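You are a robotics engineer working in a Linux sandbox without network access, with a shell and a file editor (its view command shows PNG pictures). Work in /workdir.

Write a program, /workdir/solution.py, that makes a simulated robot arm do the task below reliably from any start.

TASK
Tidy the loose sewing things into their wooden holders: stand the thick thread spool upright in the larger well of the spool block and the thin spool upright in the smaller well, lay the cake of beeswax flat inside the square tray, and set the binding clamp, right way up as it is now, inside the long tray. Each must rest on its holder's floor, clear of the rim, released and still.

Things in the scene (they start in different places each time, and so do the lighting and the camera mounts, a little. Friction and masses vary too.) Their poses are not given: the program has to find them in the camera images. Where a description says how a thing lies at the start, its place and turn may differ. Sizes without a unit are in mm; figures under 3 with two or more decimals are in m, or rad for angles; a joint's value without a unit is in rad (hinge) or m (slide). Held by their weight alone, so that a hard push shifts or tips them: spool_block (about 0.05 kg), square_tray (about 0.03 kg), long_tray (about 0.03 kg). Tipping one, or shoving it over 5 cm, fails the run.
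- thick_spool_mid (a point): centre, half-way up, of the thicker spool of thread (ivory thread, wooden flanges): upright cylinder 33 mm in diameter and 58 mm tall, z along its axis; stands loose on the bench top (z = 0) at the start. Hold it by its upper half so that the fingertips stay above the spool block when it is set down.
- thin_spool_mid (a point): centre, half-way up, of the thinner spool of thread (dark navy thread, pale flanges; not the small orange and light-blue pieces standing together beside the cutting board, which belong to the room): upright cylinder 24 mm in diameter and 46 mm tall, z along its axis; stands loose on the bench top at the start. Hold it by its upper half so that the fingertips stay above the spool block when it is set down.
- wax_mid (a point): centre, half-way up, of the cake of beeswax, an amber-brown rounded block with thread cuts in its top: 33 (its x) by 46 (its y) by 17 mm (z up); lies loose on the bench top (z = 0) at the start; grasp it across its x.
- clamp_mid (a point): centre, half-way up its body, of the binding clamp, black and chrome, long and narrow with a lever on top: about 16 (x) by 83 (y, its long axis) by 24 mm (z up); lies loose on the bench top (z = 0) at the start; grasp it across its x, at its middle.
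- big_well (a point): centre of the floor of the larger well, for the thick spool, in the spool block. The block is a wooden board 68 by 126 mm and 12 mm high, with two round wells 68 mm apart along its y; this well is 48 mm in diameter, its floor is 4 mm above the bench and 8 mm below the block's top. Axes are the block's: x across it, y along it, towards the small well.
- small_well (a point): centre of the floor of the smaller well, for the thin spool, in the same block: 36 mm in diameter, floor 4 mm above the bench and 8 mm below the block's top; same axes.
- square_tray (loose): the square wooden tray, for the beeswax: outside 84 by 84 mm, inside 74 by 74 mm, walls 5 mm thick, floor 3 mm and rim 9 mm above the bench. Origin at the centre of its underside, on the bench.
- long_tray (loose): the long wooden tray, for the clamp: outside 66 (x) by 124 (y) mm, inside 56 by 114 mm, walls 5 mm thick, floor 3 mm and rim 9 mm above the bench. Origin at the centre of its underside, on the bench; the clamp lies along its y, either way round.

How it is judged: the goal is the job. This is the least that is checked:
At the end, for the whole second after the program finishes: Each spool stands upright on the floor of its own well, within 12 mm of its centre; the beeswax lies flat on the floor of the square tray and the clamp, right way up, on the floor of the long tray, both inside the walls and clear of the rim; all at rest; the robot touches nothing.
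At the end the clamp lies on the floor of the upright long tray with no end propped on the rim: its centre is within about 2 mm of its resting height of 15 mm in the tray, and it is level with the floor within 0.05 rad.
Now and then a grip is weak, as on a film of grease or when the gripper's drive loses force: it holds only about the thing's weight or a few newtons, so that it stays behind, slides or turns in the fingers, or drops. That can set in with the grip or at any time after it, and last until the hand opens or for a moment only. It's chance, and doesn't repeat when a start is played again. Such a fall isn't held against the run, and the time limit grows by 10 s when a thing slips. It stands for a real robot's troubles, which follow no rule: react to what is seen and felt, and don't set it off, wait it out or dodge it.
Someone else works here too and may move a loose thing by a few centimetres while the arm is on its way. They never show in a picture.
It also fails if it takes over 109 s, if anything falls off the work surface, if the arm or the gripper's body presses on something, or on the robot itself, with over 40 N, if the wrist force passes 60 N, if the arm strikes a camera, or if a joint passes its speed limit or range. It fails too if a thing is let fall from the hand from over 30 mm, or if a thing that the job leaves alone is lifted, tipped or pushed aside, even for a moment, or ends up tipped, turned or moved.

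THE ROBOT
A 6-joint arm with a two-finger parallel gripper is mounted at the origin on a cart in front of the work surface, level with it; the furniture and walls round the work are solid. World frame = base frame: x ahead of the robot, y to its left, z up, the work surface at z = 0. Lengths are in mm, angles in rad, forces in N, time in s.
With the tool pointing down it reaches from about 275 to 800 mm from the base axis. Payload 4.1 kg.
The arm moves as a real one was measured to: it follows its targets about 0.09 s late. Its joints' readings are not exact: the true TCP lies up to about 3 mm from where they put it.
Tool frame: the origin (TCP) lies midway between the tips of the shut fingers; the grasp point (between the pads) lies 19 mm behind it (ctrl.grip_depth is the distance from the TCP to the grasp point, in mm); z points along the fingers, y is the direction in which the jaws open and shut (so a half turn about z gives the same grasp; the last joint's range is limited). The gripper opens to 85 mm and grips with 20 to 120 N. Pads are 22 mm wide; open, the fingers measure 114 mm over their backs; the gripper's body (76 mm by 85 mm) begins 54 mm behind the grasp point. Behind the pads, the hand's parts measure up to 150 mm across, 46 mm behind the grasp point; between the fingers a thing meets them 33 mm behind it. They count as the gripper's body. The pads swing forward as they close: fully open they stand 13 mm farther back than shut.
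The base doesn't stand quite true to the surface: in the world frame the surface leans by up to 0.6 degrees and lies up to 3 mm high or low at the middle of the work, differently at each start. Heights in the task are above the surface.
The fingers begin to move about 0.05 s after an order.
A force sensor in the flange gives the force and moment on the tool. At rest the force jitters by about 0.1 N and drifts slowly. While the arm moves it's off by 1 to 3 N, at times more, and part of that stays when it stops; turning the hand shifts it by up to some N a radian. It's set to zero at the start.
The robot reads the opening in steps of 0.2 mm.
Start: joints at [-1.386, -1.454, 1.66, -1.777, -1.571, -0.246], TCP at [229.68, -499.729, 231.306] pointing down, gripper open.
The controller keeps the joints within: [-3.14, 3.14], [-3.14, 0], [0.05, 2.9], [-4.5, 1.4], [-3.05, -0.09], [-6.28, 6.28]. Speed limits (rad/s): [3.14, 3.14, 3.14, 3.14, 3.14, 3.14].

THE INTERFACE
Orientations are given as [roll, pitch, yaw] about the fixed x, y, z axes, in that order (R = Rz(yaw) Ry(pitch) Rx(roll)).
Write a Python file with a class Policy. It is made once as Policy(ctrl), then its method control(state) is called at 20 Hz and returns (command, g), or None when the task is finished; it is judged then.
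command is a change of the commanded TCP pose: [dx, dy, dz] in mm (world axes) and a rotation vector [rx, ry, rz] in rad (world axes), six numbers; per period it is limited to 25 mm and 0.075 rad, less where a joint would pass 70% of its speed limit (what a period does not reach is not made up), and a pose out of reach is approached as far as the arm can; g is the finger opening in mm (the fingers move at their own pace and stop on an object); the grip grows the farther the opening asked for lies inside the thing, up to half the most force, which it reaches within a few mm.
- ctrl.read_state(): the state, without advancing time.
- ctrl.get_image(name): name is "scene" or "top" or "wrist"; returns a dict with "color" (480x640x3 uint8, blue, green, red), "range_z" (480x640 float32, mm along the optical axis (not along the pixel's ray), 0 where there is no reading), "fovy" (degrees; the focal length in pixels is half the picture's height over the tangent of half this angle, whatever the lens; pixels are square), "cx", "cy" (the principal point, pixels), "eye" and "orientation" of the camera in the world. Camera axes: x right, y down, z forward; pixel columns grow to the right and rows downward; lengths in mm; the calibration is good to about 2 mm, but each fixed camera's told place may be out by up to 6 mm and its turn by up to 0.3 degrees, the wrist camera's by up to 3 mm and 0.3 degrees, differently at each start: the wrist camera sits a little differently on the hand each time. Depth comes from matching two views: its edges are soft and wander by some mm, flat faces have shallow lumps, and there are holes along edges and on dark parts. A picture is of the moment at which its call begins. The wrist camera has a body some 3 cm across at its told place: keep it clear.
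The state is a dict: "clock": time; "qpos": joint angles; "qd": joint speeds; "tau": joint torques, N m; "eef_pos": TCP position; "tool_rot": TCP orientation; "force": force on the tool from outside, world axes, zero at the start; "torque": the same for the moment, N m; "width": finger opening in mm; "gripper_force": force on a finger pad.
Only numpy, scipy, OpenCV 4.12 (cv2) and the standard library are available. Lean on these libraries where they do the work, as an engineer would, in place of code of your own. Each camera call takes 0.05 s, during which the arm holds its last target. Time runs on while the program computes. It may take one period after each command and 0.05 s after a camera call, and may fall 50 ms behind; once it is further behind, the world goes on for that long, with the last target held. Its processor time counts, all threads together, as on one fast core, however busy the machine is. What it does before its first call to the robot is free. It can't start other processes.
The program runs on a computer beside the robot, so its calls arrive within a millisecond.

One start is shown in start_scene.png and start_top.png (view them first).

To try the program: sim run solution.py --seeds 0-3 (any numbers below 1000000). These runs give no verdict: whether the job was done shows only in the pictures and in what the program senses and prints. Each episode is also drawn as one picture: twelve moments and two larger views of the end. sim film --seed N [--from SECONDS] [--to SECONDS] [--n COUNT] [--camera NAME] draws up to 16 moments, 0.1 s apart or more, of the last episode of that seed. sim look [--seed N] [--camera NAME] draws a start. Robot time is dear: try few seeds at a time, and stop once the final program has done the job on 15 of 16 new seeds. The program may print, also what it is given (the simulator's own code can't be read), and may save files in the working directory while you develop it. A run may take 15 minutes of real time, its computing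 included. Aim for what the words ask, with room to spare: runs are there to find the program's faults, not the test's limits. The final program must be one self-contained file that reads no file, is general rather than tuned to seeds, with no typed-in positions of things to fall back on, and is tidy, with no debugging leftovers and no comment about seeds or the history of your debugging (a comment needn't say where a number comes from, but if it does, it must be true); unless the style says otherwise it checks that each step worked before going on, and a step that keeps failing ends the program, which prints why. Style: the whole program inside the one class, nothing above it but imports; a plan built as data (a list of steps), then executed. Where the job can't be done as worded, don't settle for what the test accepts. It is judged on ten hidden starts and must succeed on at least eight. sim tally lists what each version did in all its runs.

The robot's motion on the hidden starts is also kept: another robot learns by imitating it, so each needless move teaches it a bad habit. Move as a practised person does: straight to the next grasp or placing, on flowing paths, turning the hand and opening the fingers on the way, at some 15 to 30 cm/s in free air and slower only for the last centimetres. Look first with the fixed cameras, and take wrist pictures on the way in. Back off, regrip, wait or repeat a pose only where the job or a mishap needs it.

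View /workdir/start_scene.png

View /workdir/start_top.png

```bash
cd /workdir; ls -la; sim --help; sim run --help; sim look --help; sim film --help; nproc; python3 -c "import cv2,scipy,numpy;print(cv2.__version__,scipy.__version__,numpy.__version__)"
```

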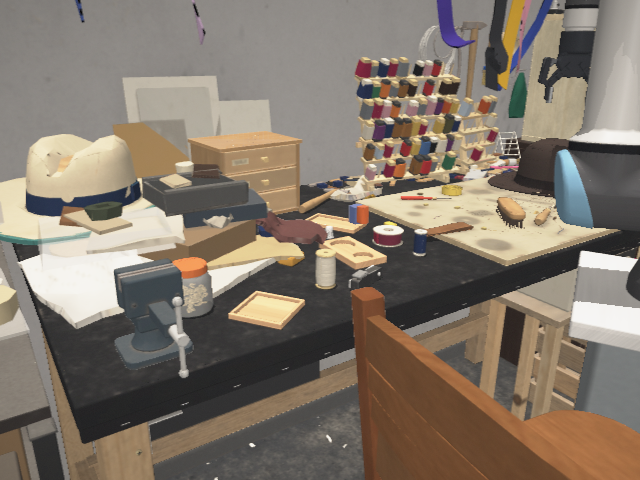

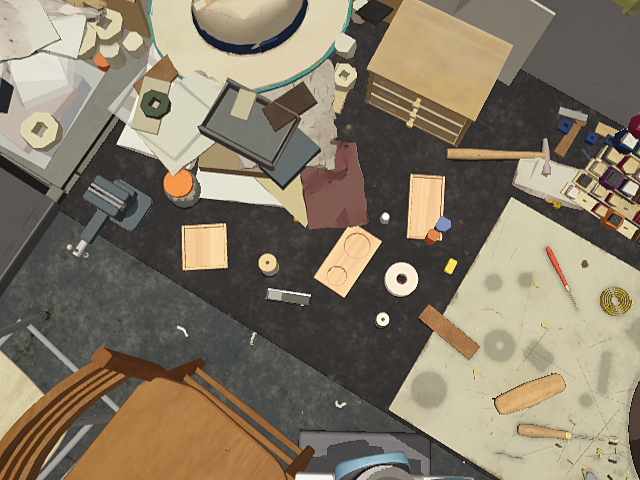

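```text
total 892
drwxr-xr-x  3 agent agent   4096 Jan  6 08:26 .
drwxr-xr-x 23 root  root    4096 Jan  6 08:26 ..
drwxr-xr-x  2 agent agent   4096 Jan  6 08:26 pics
-rw-r--r--  1 agent agent 407507 Jan  1  1970 start_scene.png
-rw-r--r--  1 agent agent 489485 Jan  1  1970 start_top.png
usage: sim [-h] {run,look,film,tally} ...

positional arguments:
  {run,look,film,tally}

options:
  -h, --help            show this help message and exit
usage: sim run [-h] [--seeds SEEDS] [--film] program

positional arguments:
  program

options:
  -h, --help     show this help message and exit
  --seeds SEEDS
  --film
usage: sim look [-h] [--seed SEED] [--camera CAMERA]

options:
  -h, --help       show this help message and exit
  --seed SEED
  --camera CAMERA
usage: sim film [-h] [--seed SEED] [--from START] [--to STOP] [--n N]
                [--camera CAMERA]

options:
  -h, --help       show this help message and exit
  --seed SEED
  --from START
  --to STOP
  --n N
  --camera CAMERA
4
4.12.0 1.16.1 2.3.5
```

```bash
cd /workdir; mkdir -p data; cat > grab.py <<'E'
import numpy as np, pickle, time, os
class Policy:
    def __init__(s, ctrl):
        d={n:ctrl.get_image(n) for n in ("top","scene","wrist")}
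        d['top2']=ctrl.get_image('top')
        d['state']=ctrl.read_state()
        k=len(os.listdir('data'))
        pickle.dump(d,open('data/s%02d.pkl'%k,'wb'))
        print(k,d['state'],ctrl.grip_depth,[x for x in dir(ctrl) if x[0]!='_'])
        for n in ("top","scene","wrist"): print(n,{a:b for a,b in d[n].items() if a not in('color','range_z')})
    def control(s,st): return None
E
sim run grab.py --seeds 0-0; ls data pics; sim tally
```

```text
seed 0: ran (1.5 s)
  peaks (forces smoothed over 0.04 s; joint_speed as a share of its limit): {'wrist_N': 0.04, 'joint_speed': 0.0}
  printed:
    0 {'clock': 0.2, 'qpos': array([-1.386108, -1.453488,  1.659996, -1.777284, -1.570812, -0.246096]), 'qd': array([ 0.00070939,  0.00061216, -0.00107769,  0.00026338,  0.00083289,
            0.00120409]), 'tau': array([-1.02165886e-01, -2.77252503e+01, -2.26941322e+01, -2.51990899e+00,
           -3.44849495e-03, -6.33851082e-03]), 'eef_pos': array([ 229.67193712, -499.72897735,  231.30006116]), 'tool_rot': array([ 3.14158240e+00,  2.35326645e-05, -1.14001200e+00]), 'force': array([-0.27398712, -0.0792758 , -0.34465609]), 'torque': array([0.00374724, 0.01886651, 0.00212044]), 'gripper_force': 0.0, 'width': 85.34} 18.700000000000003 ['MotionError', 'get_image', 'grip_depth', 'read_state']
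    top {'fovy': 36.08931781725245, 'cx': 325.44814763097435, 'cy': 235.24509631723444, 'eye': array([ 346.65983217,  136.99313938, 1350.35840228]), 'orientation': array([-2.97566952,  0.00331894, -1.56818817])}
    scene {'fovy': 47.74739914184949, 'cx': 325.1713019968408, 'cy': 238.56567791185657, 'eye': array([147.62015316, 950.77751634, 381.81894359]), 'orientation': array([-1.9168636 ,  0.02561267, -2.72292519])}
    wrist {'fovy': 71.3842641579863, 'cx': 323.6650359251633, 'cy': 235.52311276463465, 'eye': array([ 241.6981523 , -581.30319112,  372.81661354]), 'orientation': array([ 2.82540476e+00, -5.68303274e-04, -2.71114755e+00])}
1 run
data:
s00.pkl

pics:
version 1, grab.py: 1 runs, on seeds 0; peak wrist force 0 N, highest fall 0 mm, largest shift of a thing to be left alone 0 mm
The program as it stands hasn't run.
```

```bash
cd /workdir; sim run grab.py --seeds 1-9 | grep -v "^  peaks" | grep -E "seed|top |scene " | cut -c1-250; ls data pics; sim look --seed 10 --camera top
```

```text
seed 1: ran (1.5 s)
    top {'fovy': 36.08931781725245, 'cx': 325.44814763097435, 'cy': 235.24509631723444, 'eye': array([ 357.3293974 ,  134.55421445, 1344.61874689]), 'orientation': array([-3.00824538, -0.0046982 , -1.58989176])}
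    scene {'fovy': 47.74739914184949, 'cx': 325.1713019968408, 'cy': 238.56567791185657, 'eye': array([166.85875134, 971.48166542, 379.76457245]), 'orientation': array([-1.92343893, -0.00340291, -2.68256411])}
seed 2: ran (1.5 s)
    top {'fovy': 36.08931781725245, 'cx': 325.44814763097435, 'cy': 235.24509631723444, 'eye': array([ 330.06122521,  116.77840497, 1370.93285025]), 'orientation': array([-2.97845228,  0.01449921, -1.59988472])}
    scene {'fovy': 47.74739914184949, 'cx': 325.1713019968408, 'cy': 238.56567791185657, 'eye': array([142.21198023, 949.91818414, 387.47463706]), 'orientation': array([-1.92996591e+00,  1.57354769e-03, -2.69454156e+00])}
seed 3: ran (1.5 s)
    top {'fovy': 36.08931781725245, 'cx': 325.44814763097435, 'cy': 235.24509631723444, 'eye': array([ 334.17794337,  121.93885339, 1362.39425673]), 'orientation': array([-2.98296629,  0.0075552 , -1.58311659])}
    scene {'fovy': 47.74739914184949, 'cx': 325.1713019968408, 'cy': 238.56567791185657, 'eye': array([148.62588101, 963.15884353, 383.38604992]), 'orientation': array([-1.91186352, -0.01110322, -2.68625678])}
seed 4: ran (1.5 s)
    top {'fovy': 36.08931781725245, 'cx': 325.44814763097435, 'cy': 235.24509631723444, 'eye': array([ 356.27217746,  134.39163135, 1343.83604456]), 'orientation': array([-2.97931164, -0.00562678, -1.60336743])}
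    scene {'fovy': 47.74739914184949, 'cx': 325.1713019968408, 'cy': 238.56567791185657, 'eye': array([161.29499348, 975.78473609, 402.59844946]), 'orientation': array([-1.93432261, -0.01388866, -2.69479967])}
seed 5: ran (1.5 s)
    top {'fovy': 36.08931781725245, 'cx': 325.44814763097435, 'cy': 235.24509631723444, 'eye': array([ 323.06709802,  120.44367467, 1368.86531656]), 'orientation': array([-2.9684265 ,  0.00772862, -1.59046505])}
    scene {'fovy': 47.74739914184949, 'cx': 325.1713019968408, 'cy': 238.56567791185657, 'eye': array([154.52665128, 977.29537396, 382.27406541]), 'orientation': array([-1.89214717,  0.0153302 , -2.67915374])}
seed 6: ran (1.5 s)
    top {'fovy': 36.08931781725245, 'cx': 325.44814763097435, 'cy': 235.24509631723444, 'eye': array([ 340.3762243 ,  111.09854194, 1374.52717607]), 'orientation': array([-2.99046575,  0.00302452, -1.54715166])}
    scene {'fovy': 47.74739914184949, 'cx': 325.1713019968408, 'cy': 238.56567791185657, 'eye': array([168.16429537, 980.06016405, 406.4694607 ]), 'orientation': array([-1.9183156 ,  0.01605249, -2.70731643])}
seed 7: ran (1.5 s)
    top {'fovy': 36.08931781725245, 'cx': 325.44814763097435, 'cy': 235.24509631723444, 'eye': array([ 341.24230737,  131.86149109, 1340.31752001]), 'orientation': array([-2.98752432, -0.0169211 , -1.58651388])}
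    scene {'fovy': 47.74739914184949, 'cx': 325.1713019968408, 'cy': 238.56567791185657, 'eye': array([131.86634846, 956.5125807 , 377.61869487]), 'orientation': array([-1.8863404 ,  0.01946504, -2.6800537 ])}
seed 8: ran (1.5 s)
    top {'fovy': 36.08931781725245, 'cx': 325.44814763097435, 'cy': 235.24509631723444, 'eye': array([ 326.42252123,  139.79575175, 1362.09143931]), 'orientation': array([-2.96746033, -0.01067122, -1.5993954 ])}
    scene {'fovy': 47.74739914184949, 'cx': 325.1713019968408, 'cy': 238.56567791185657, 'eye': array([134.05904094, 972.67992075, 395.14662248]), 'orientation': array([-1.90266157, -0.01655213, -2.65858369])}
seed 9: ran (1.5 s)
    top {'fovy': 36.08931781725245, 'cx': 325.44814763097435, 'cy': 235.24509631723444, 'eye': array([ 329.60551781,  132.30279145, 1367.7131745 ]), 'orientation': array([-2.97140314,  0.00821155, -1.56075759])}
    scene {'fovy': 47.74739914184949, 'cx': 325.1713019968408, 'cy': 238.56567791185657, 'eye': array([146.60567062, 986.40182904, 373.97420365]), 'orientation': array([-1.88027454e+00, -1.39031891e-03, -2.72596829e+00])}
data:
s00.pkl
s01.pkl
s02.pkl
s03.pkl
s04.pkl
s05.pkl
s06.pkl
s07.pkl
s08.pkl
s09.pkl

pics:
picture: /workdir/pics/look_1.png
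```

```bash
cd /workdir; cat > u.py <<'E'
import numpy as np, pickle, cv2
from scipy.spatial.transform import Rotation as Ro
def load(k): return pickle.load(open('data/s%02d.pkl'%k,'rb'))
def cam(im):
    f=240/np.tan(np.radians(im['fovy'])/2); return f,Ro.from_euler('xyz',im['orientation']).as_matrix()
def cloud(im):
    f,R=cam(im); v,u=np.mgrid[:480,:640]; z=im['range_z']
    return np.stack([(u-im['cx'])/f*z,(v-im['cy'])/f*z,z],-1)@R.T+im['eye']
def proj(im,P):
    f,R=cam(im); p=(np.asarray(P)-im['eye'])@R
    return np.stack([p[...,0]/p[...,2]*f+im['cx'],p[...,1]/p[...,2]*f+im['cy']],-1)
E
python3 -c "
from u import *
for g in range(3):
  t=[]
  for k in range(4*g,min(4*g+4,10)):
    d=load(k); c=d['top']['color'][130:400,130:520]
    t.append(cv2.resize(c,None,fx=2.4,fy=2.4,interpolation=cv2.INTER_CUBIC))
  while len(t)<4:t.append(t[0]*0)
  cv2.imwrite('m%d.png'%g,np.vstack([np.hstack(t[:2]),np.hstack(t[2:])]))
"
```

View /workdir/m0.png

View /workdir/m1.png

View /workdir/m2.png

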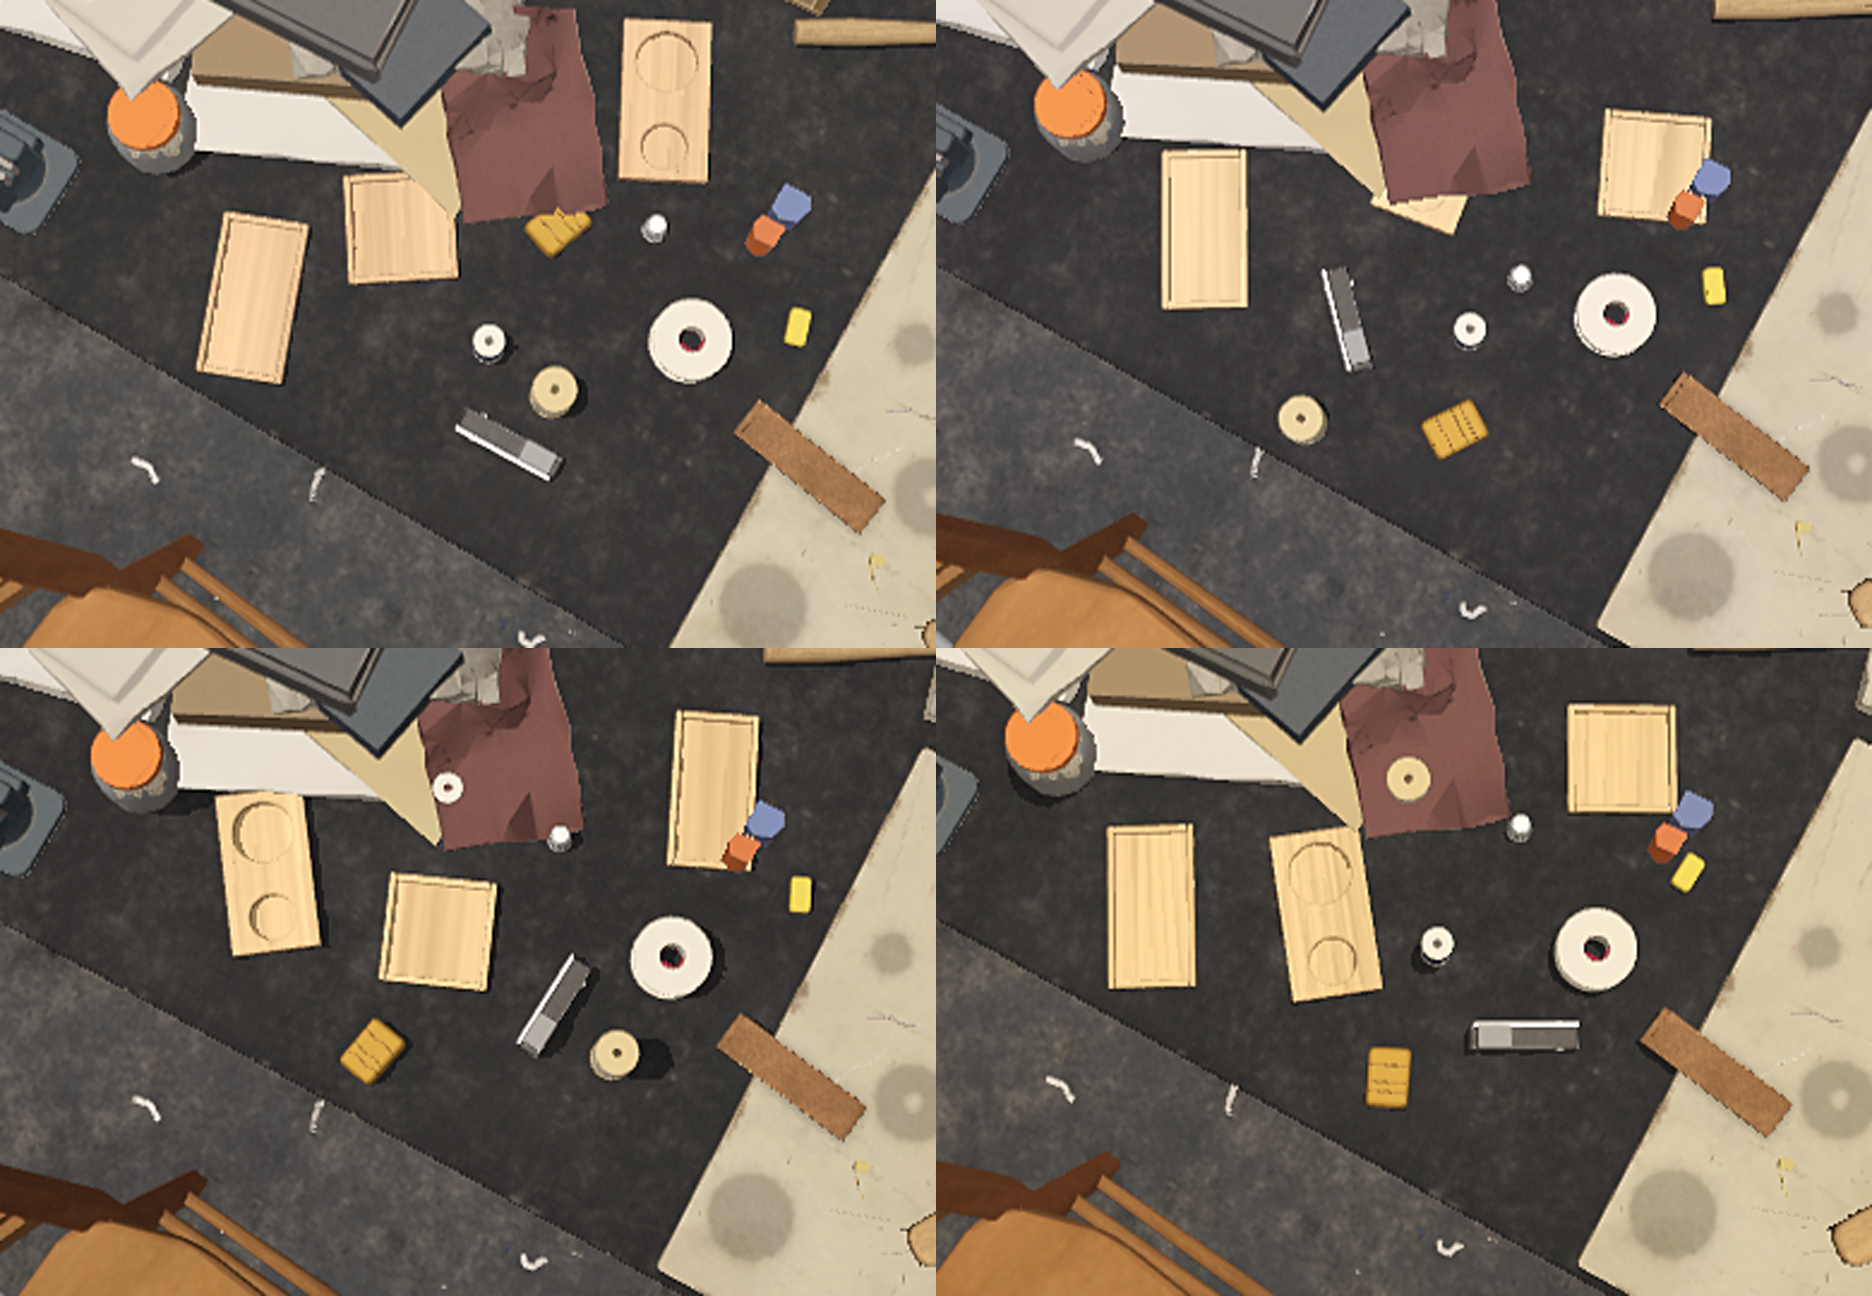

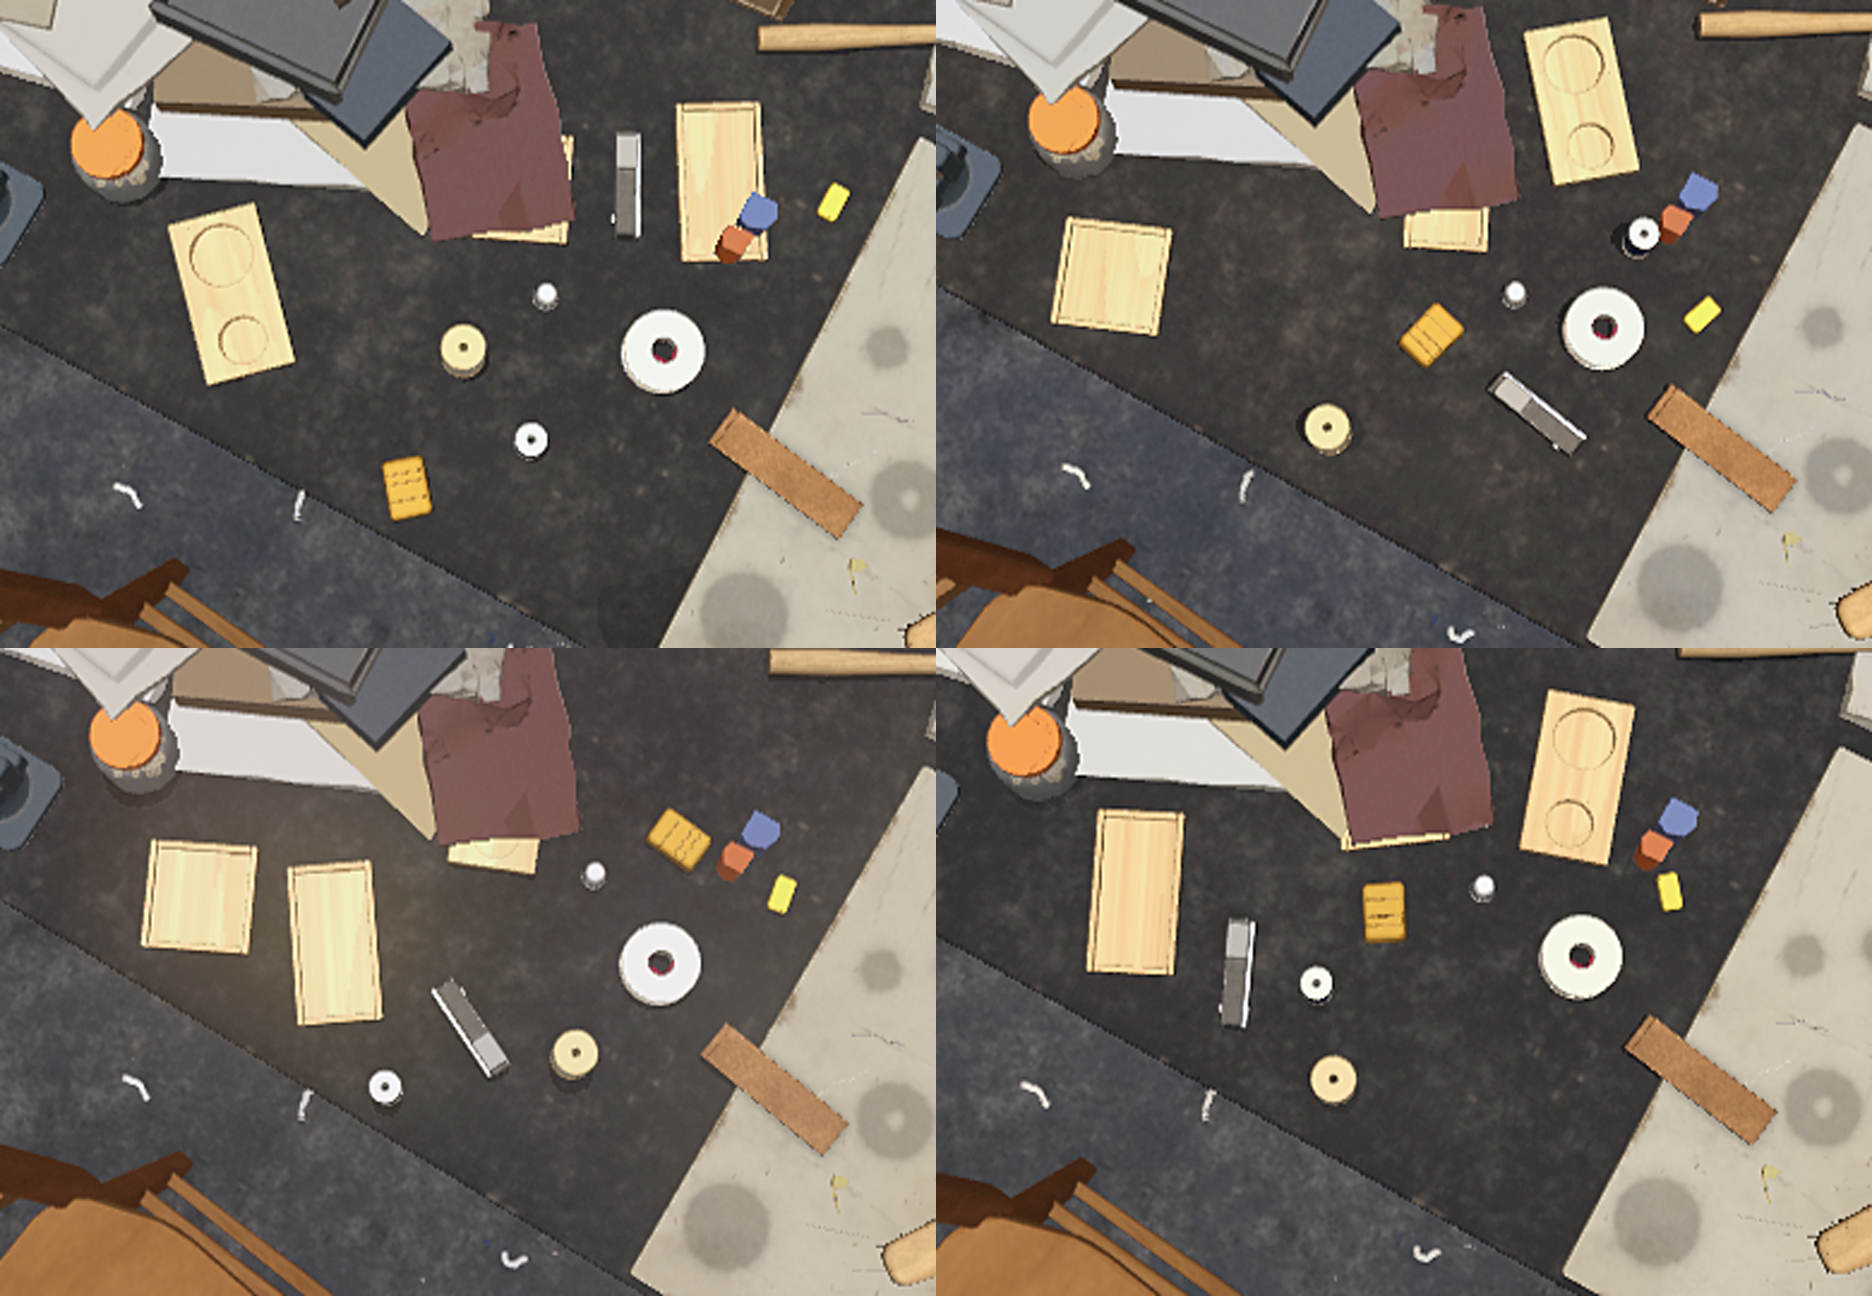

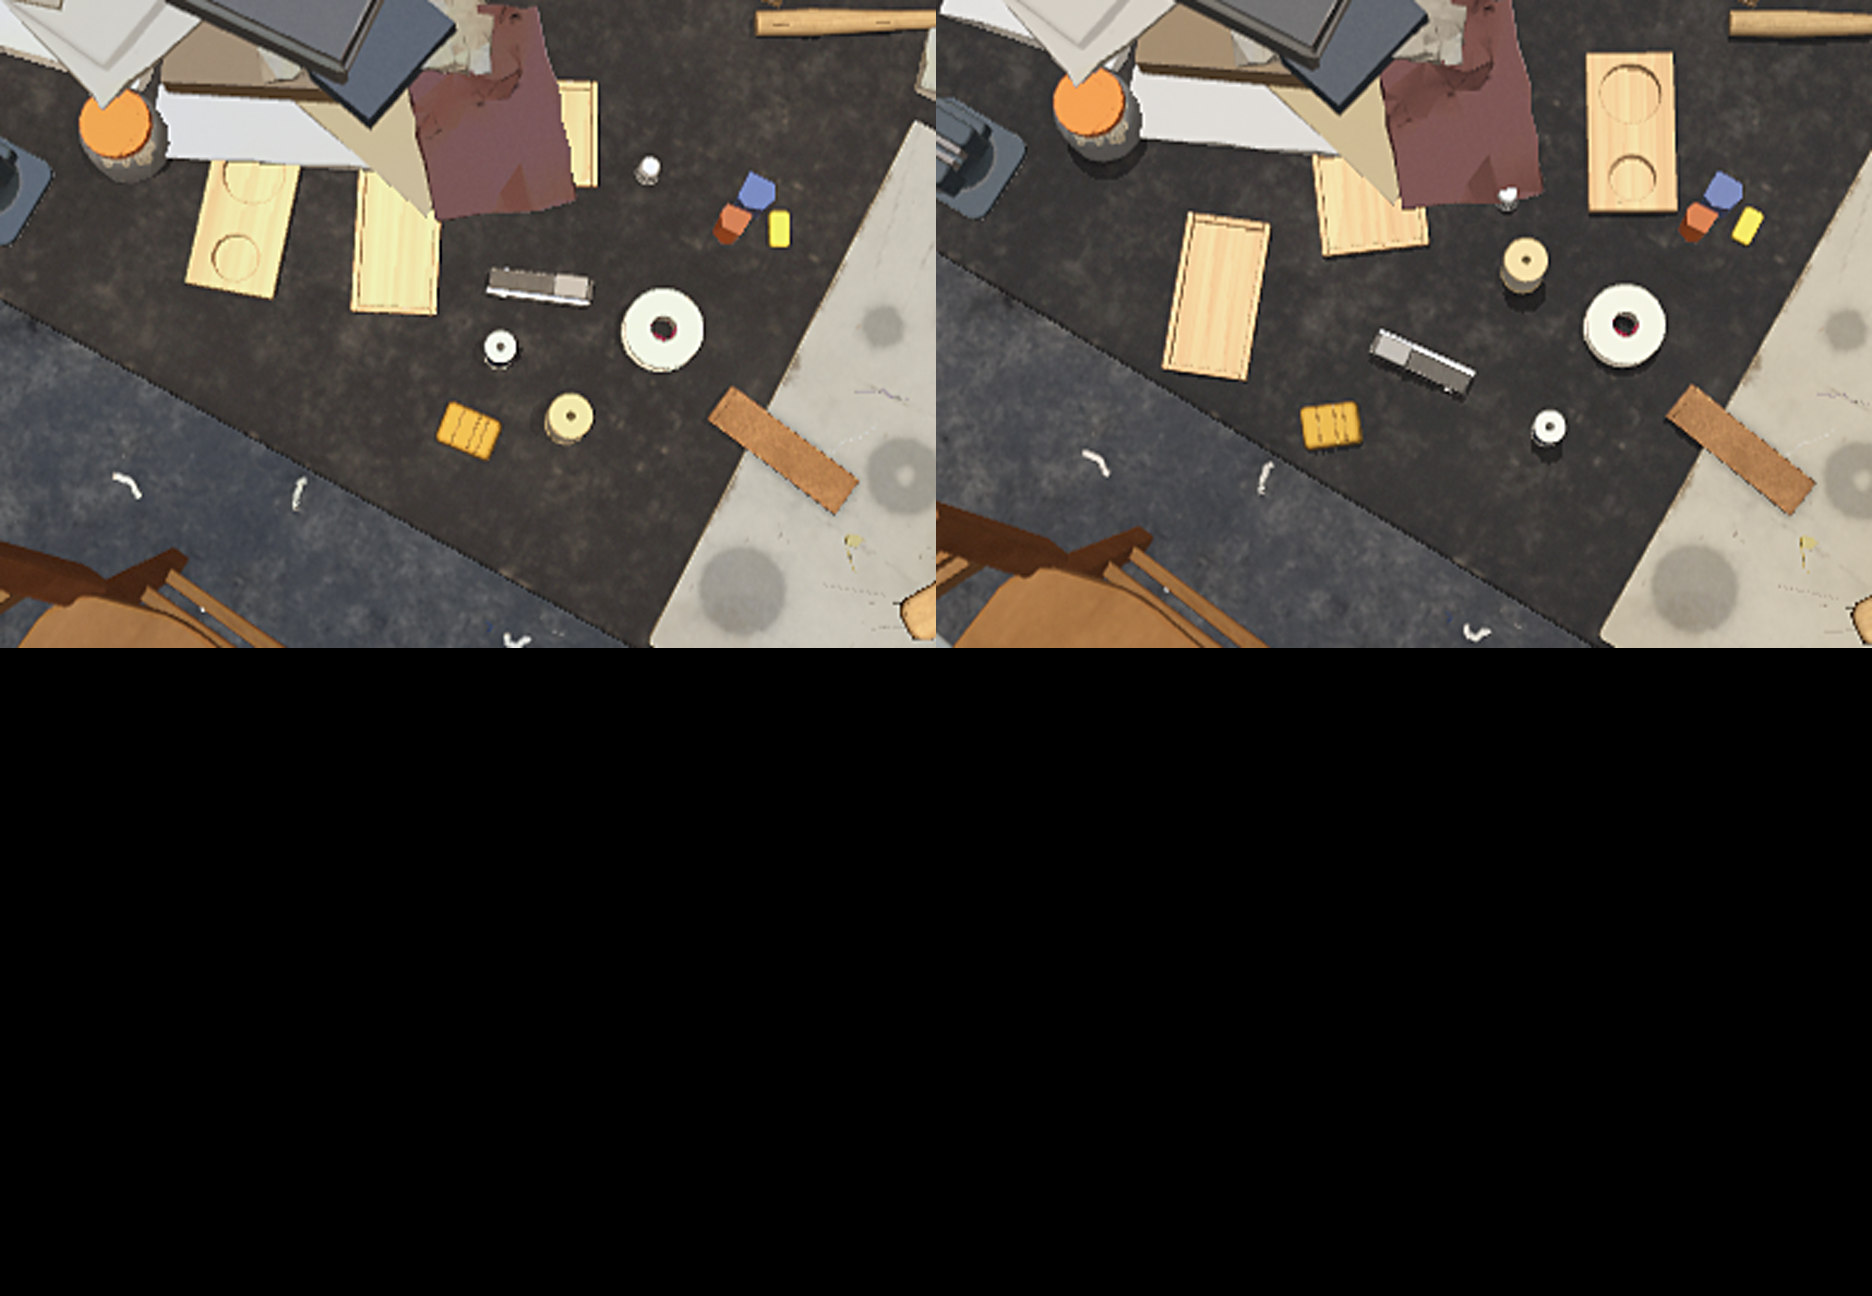

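```bash
cd /workdir; python3 -c "
from u import *
t=[]
for k in range(10):
    d=load(k); im=d['scene']; p=proj(im,[560,170,0]).astype(int); c=im['color'][p[1]-70:p[1]+70,p[0]-140:p[0]+140]
    t.append(cv2.resize(c,None,fx=3.3,fy=3.3,interpolation=cv2.INTER_CUBIC))
cv2.imwrite('m0.png',np.vstack([np.hstack(t[i:i+2]) for i in (0,2,4)]))
cv2.imwrite('m1.png',np.vstack([np.hstack(t[i:i+2]) for i in (6,8)]))
t=[]
for k in (0,1):
  d=load(k); P=cloud(d['top']); z=P[...,2]; z[d['top']['range_z']==0]=-100
  c=cv2.applyColorMap(np.clip((z+10)/80*255,0,255).astype('u1'),cv2.COLORMAP_TURBO)
  t.append(cv2.resize(c[130:400,130:520],None,fx=2.4,fy=2.4,interpolation=cv2.INTER_NEAREST))
  print(np.nanstd((d['top']['range_z']-d['top2']['range_z'])[300:330,330:350]))
w=load(0)['wrist']
t2=np.hstack([cv2.resize(w['color'],(936,702)),cv2.resize(cv2.applyColorMap(np.clip(w['range_z']/2,0,255).astype('u1'),cv2.COLORMAP_TURBO),(936,702))])
cv2.imwrite('m2.png',np.vstack([np.hstack(t),t2]))
"
```

View /workdir/m0.png

View /workdir/m1.png

View /workdir/m2.png

```text
143.88065
165.63545
```

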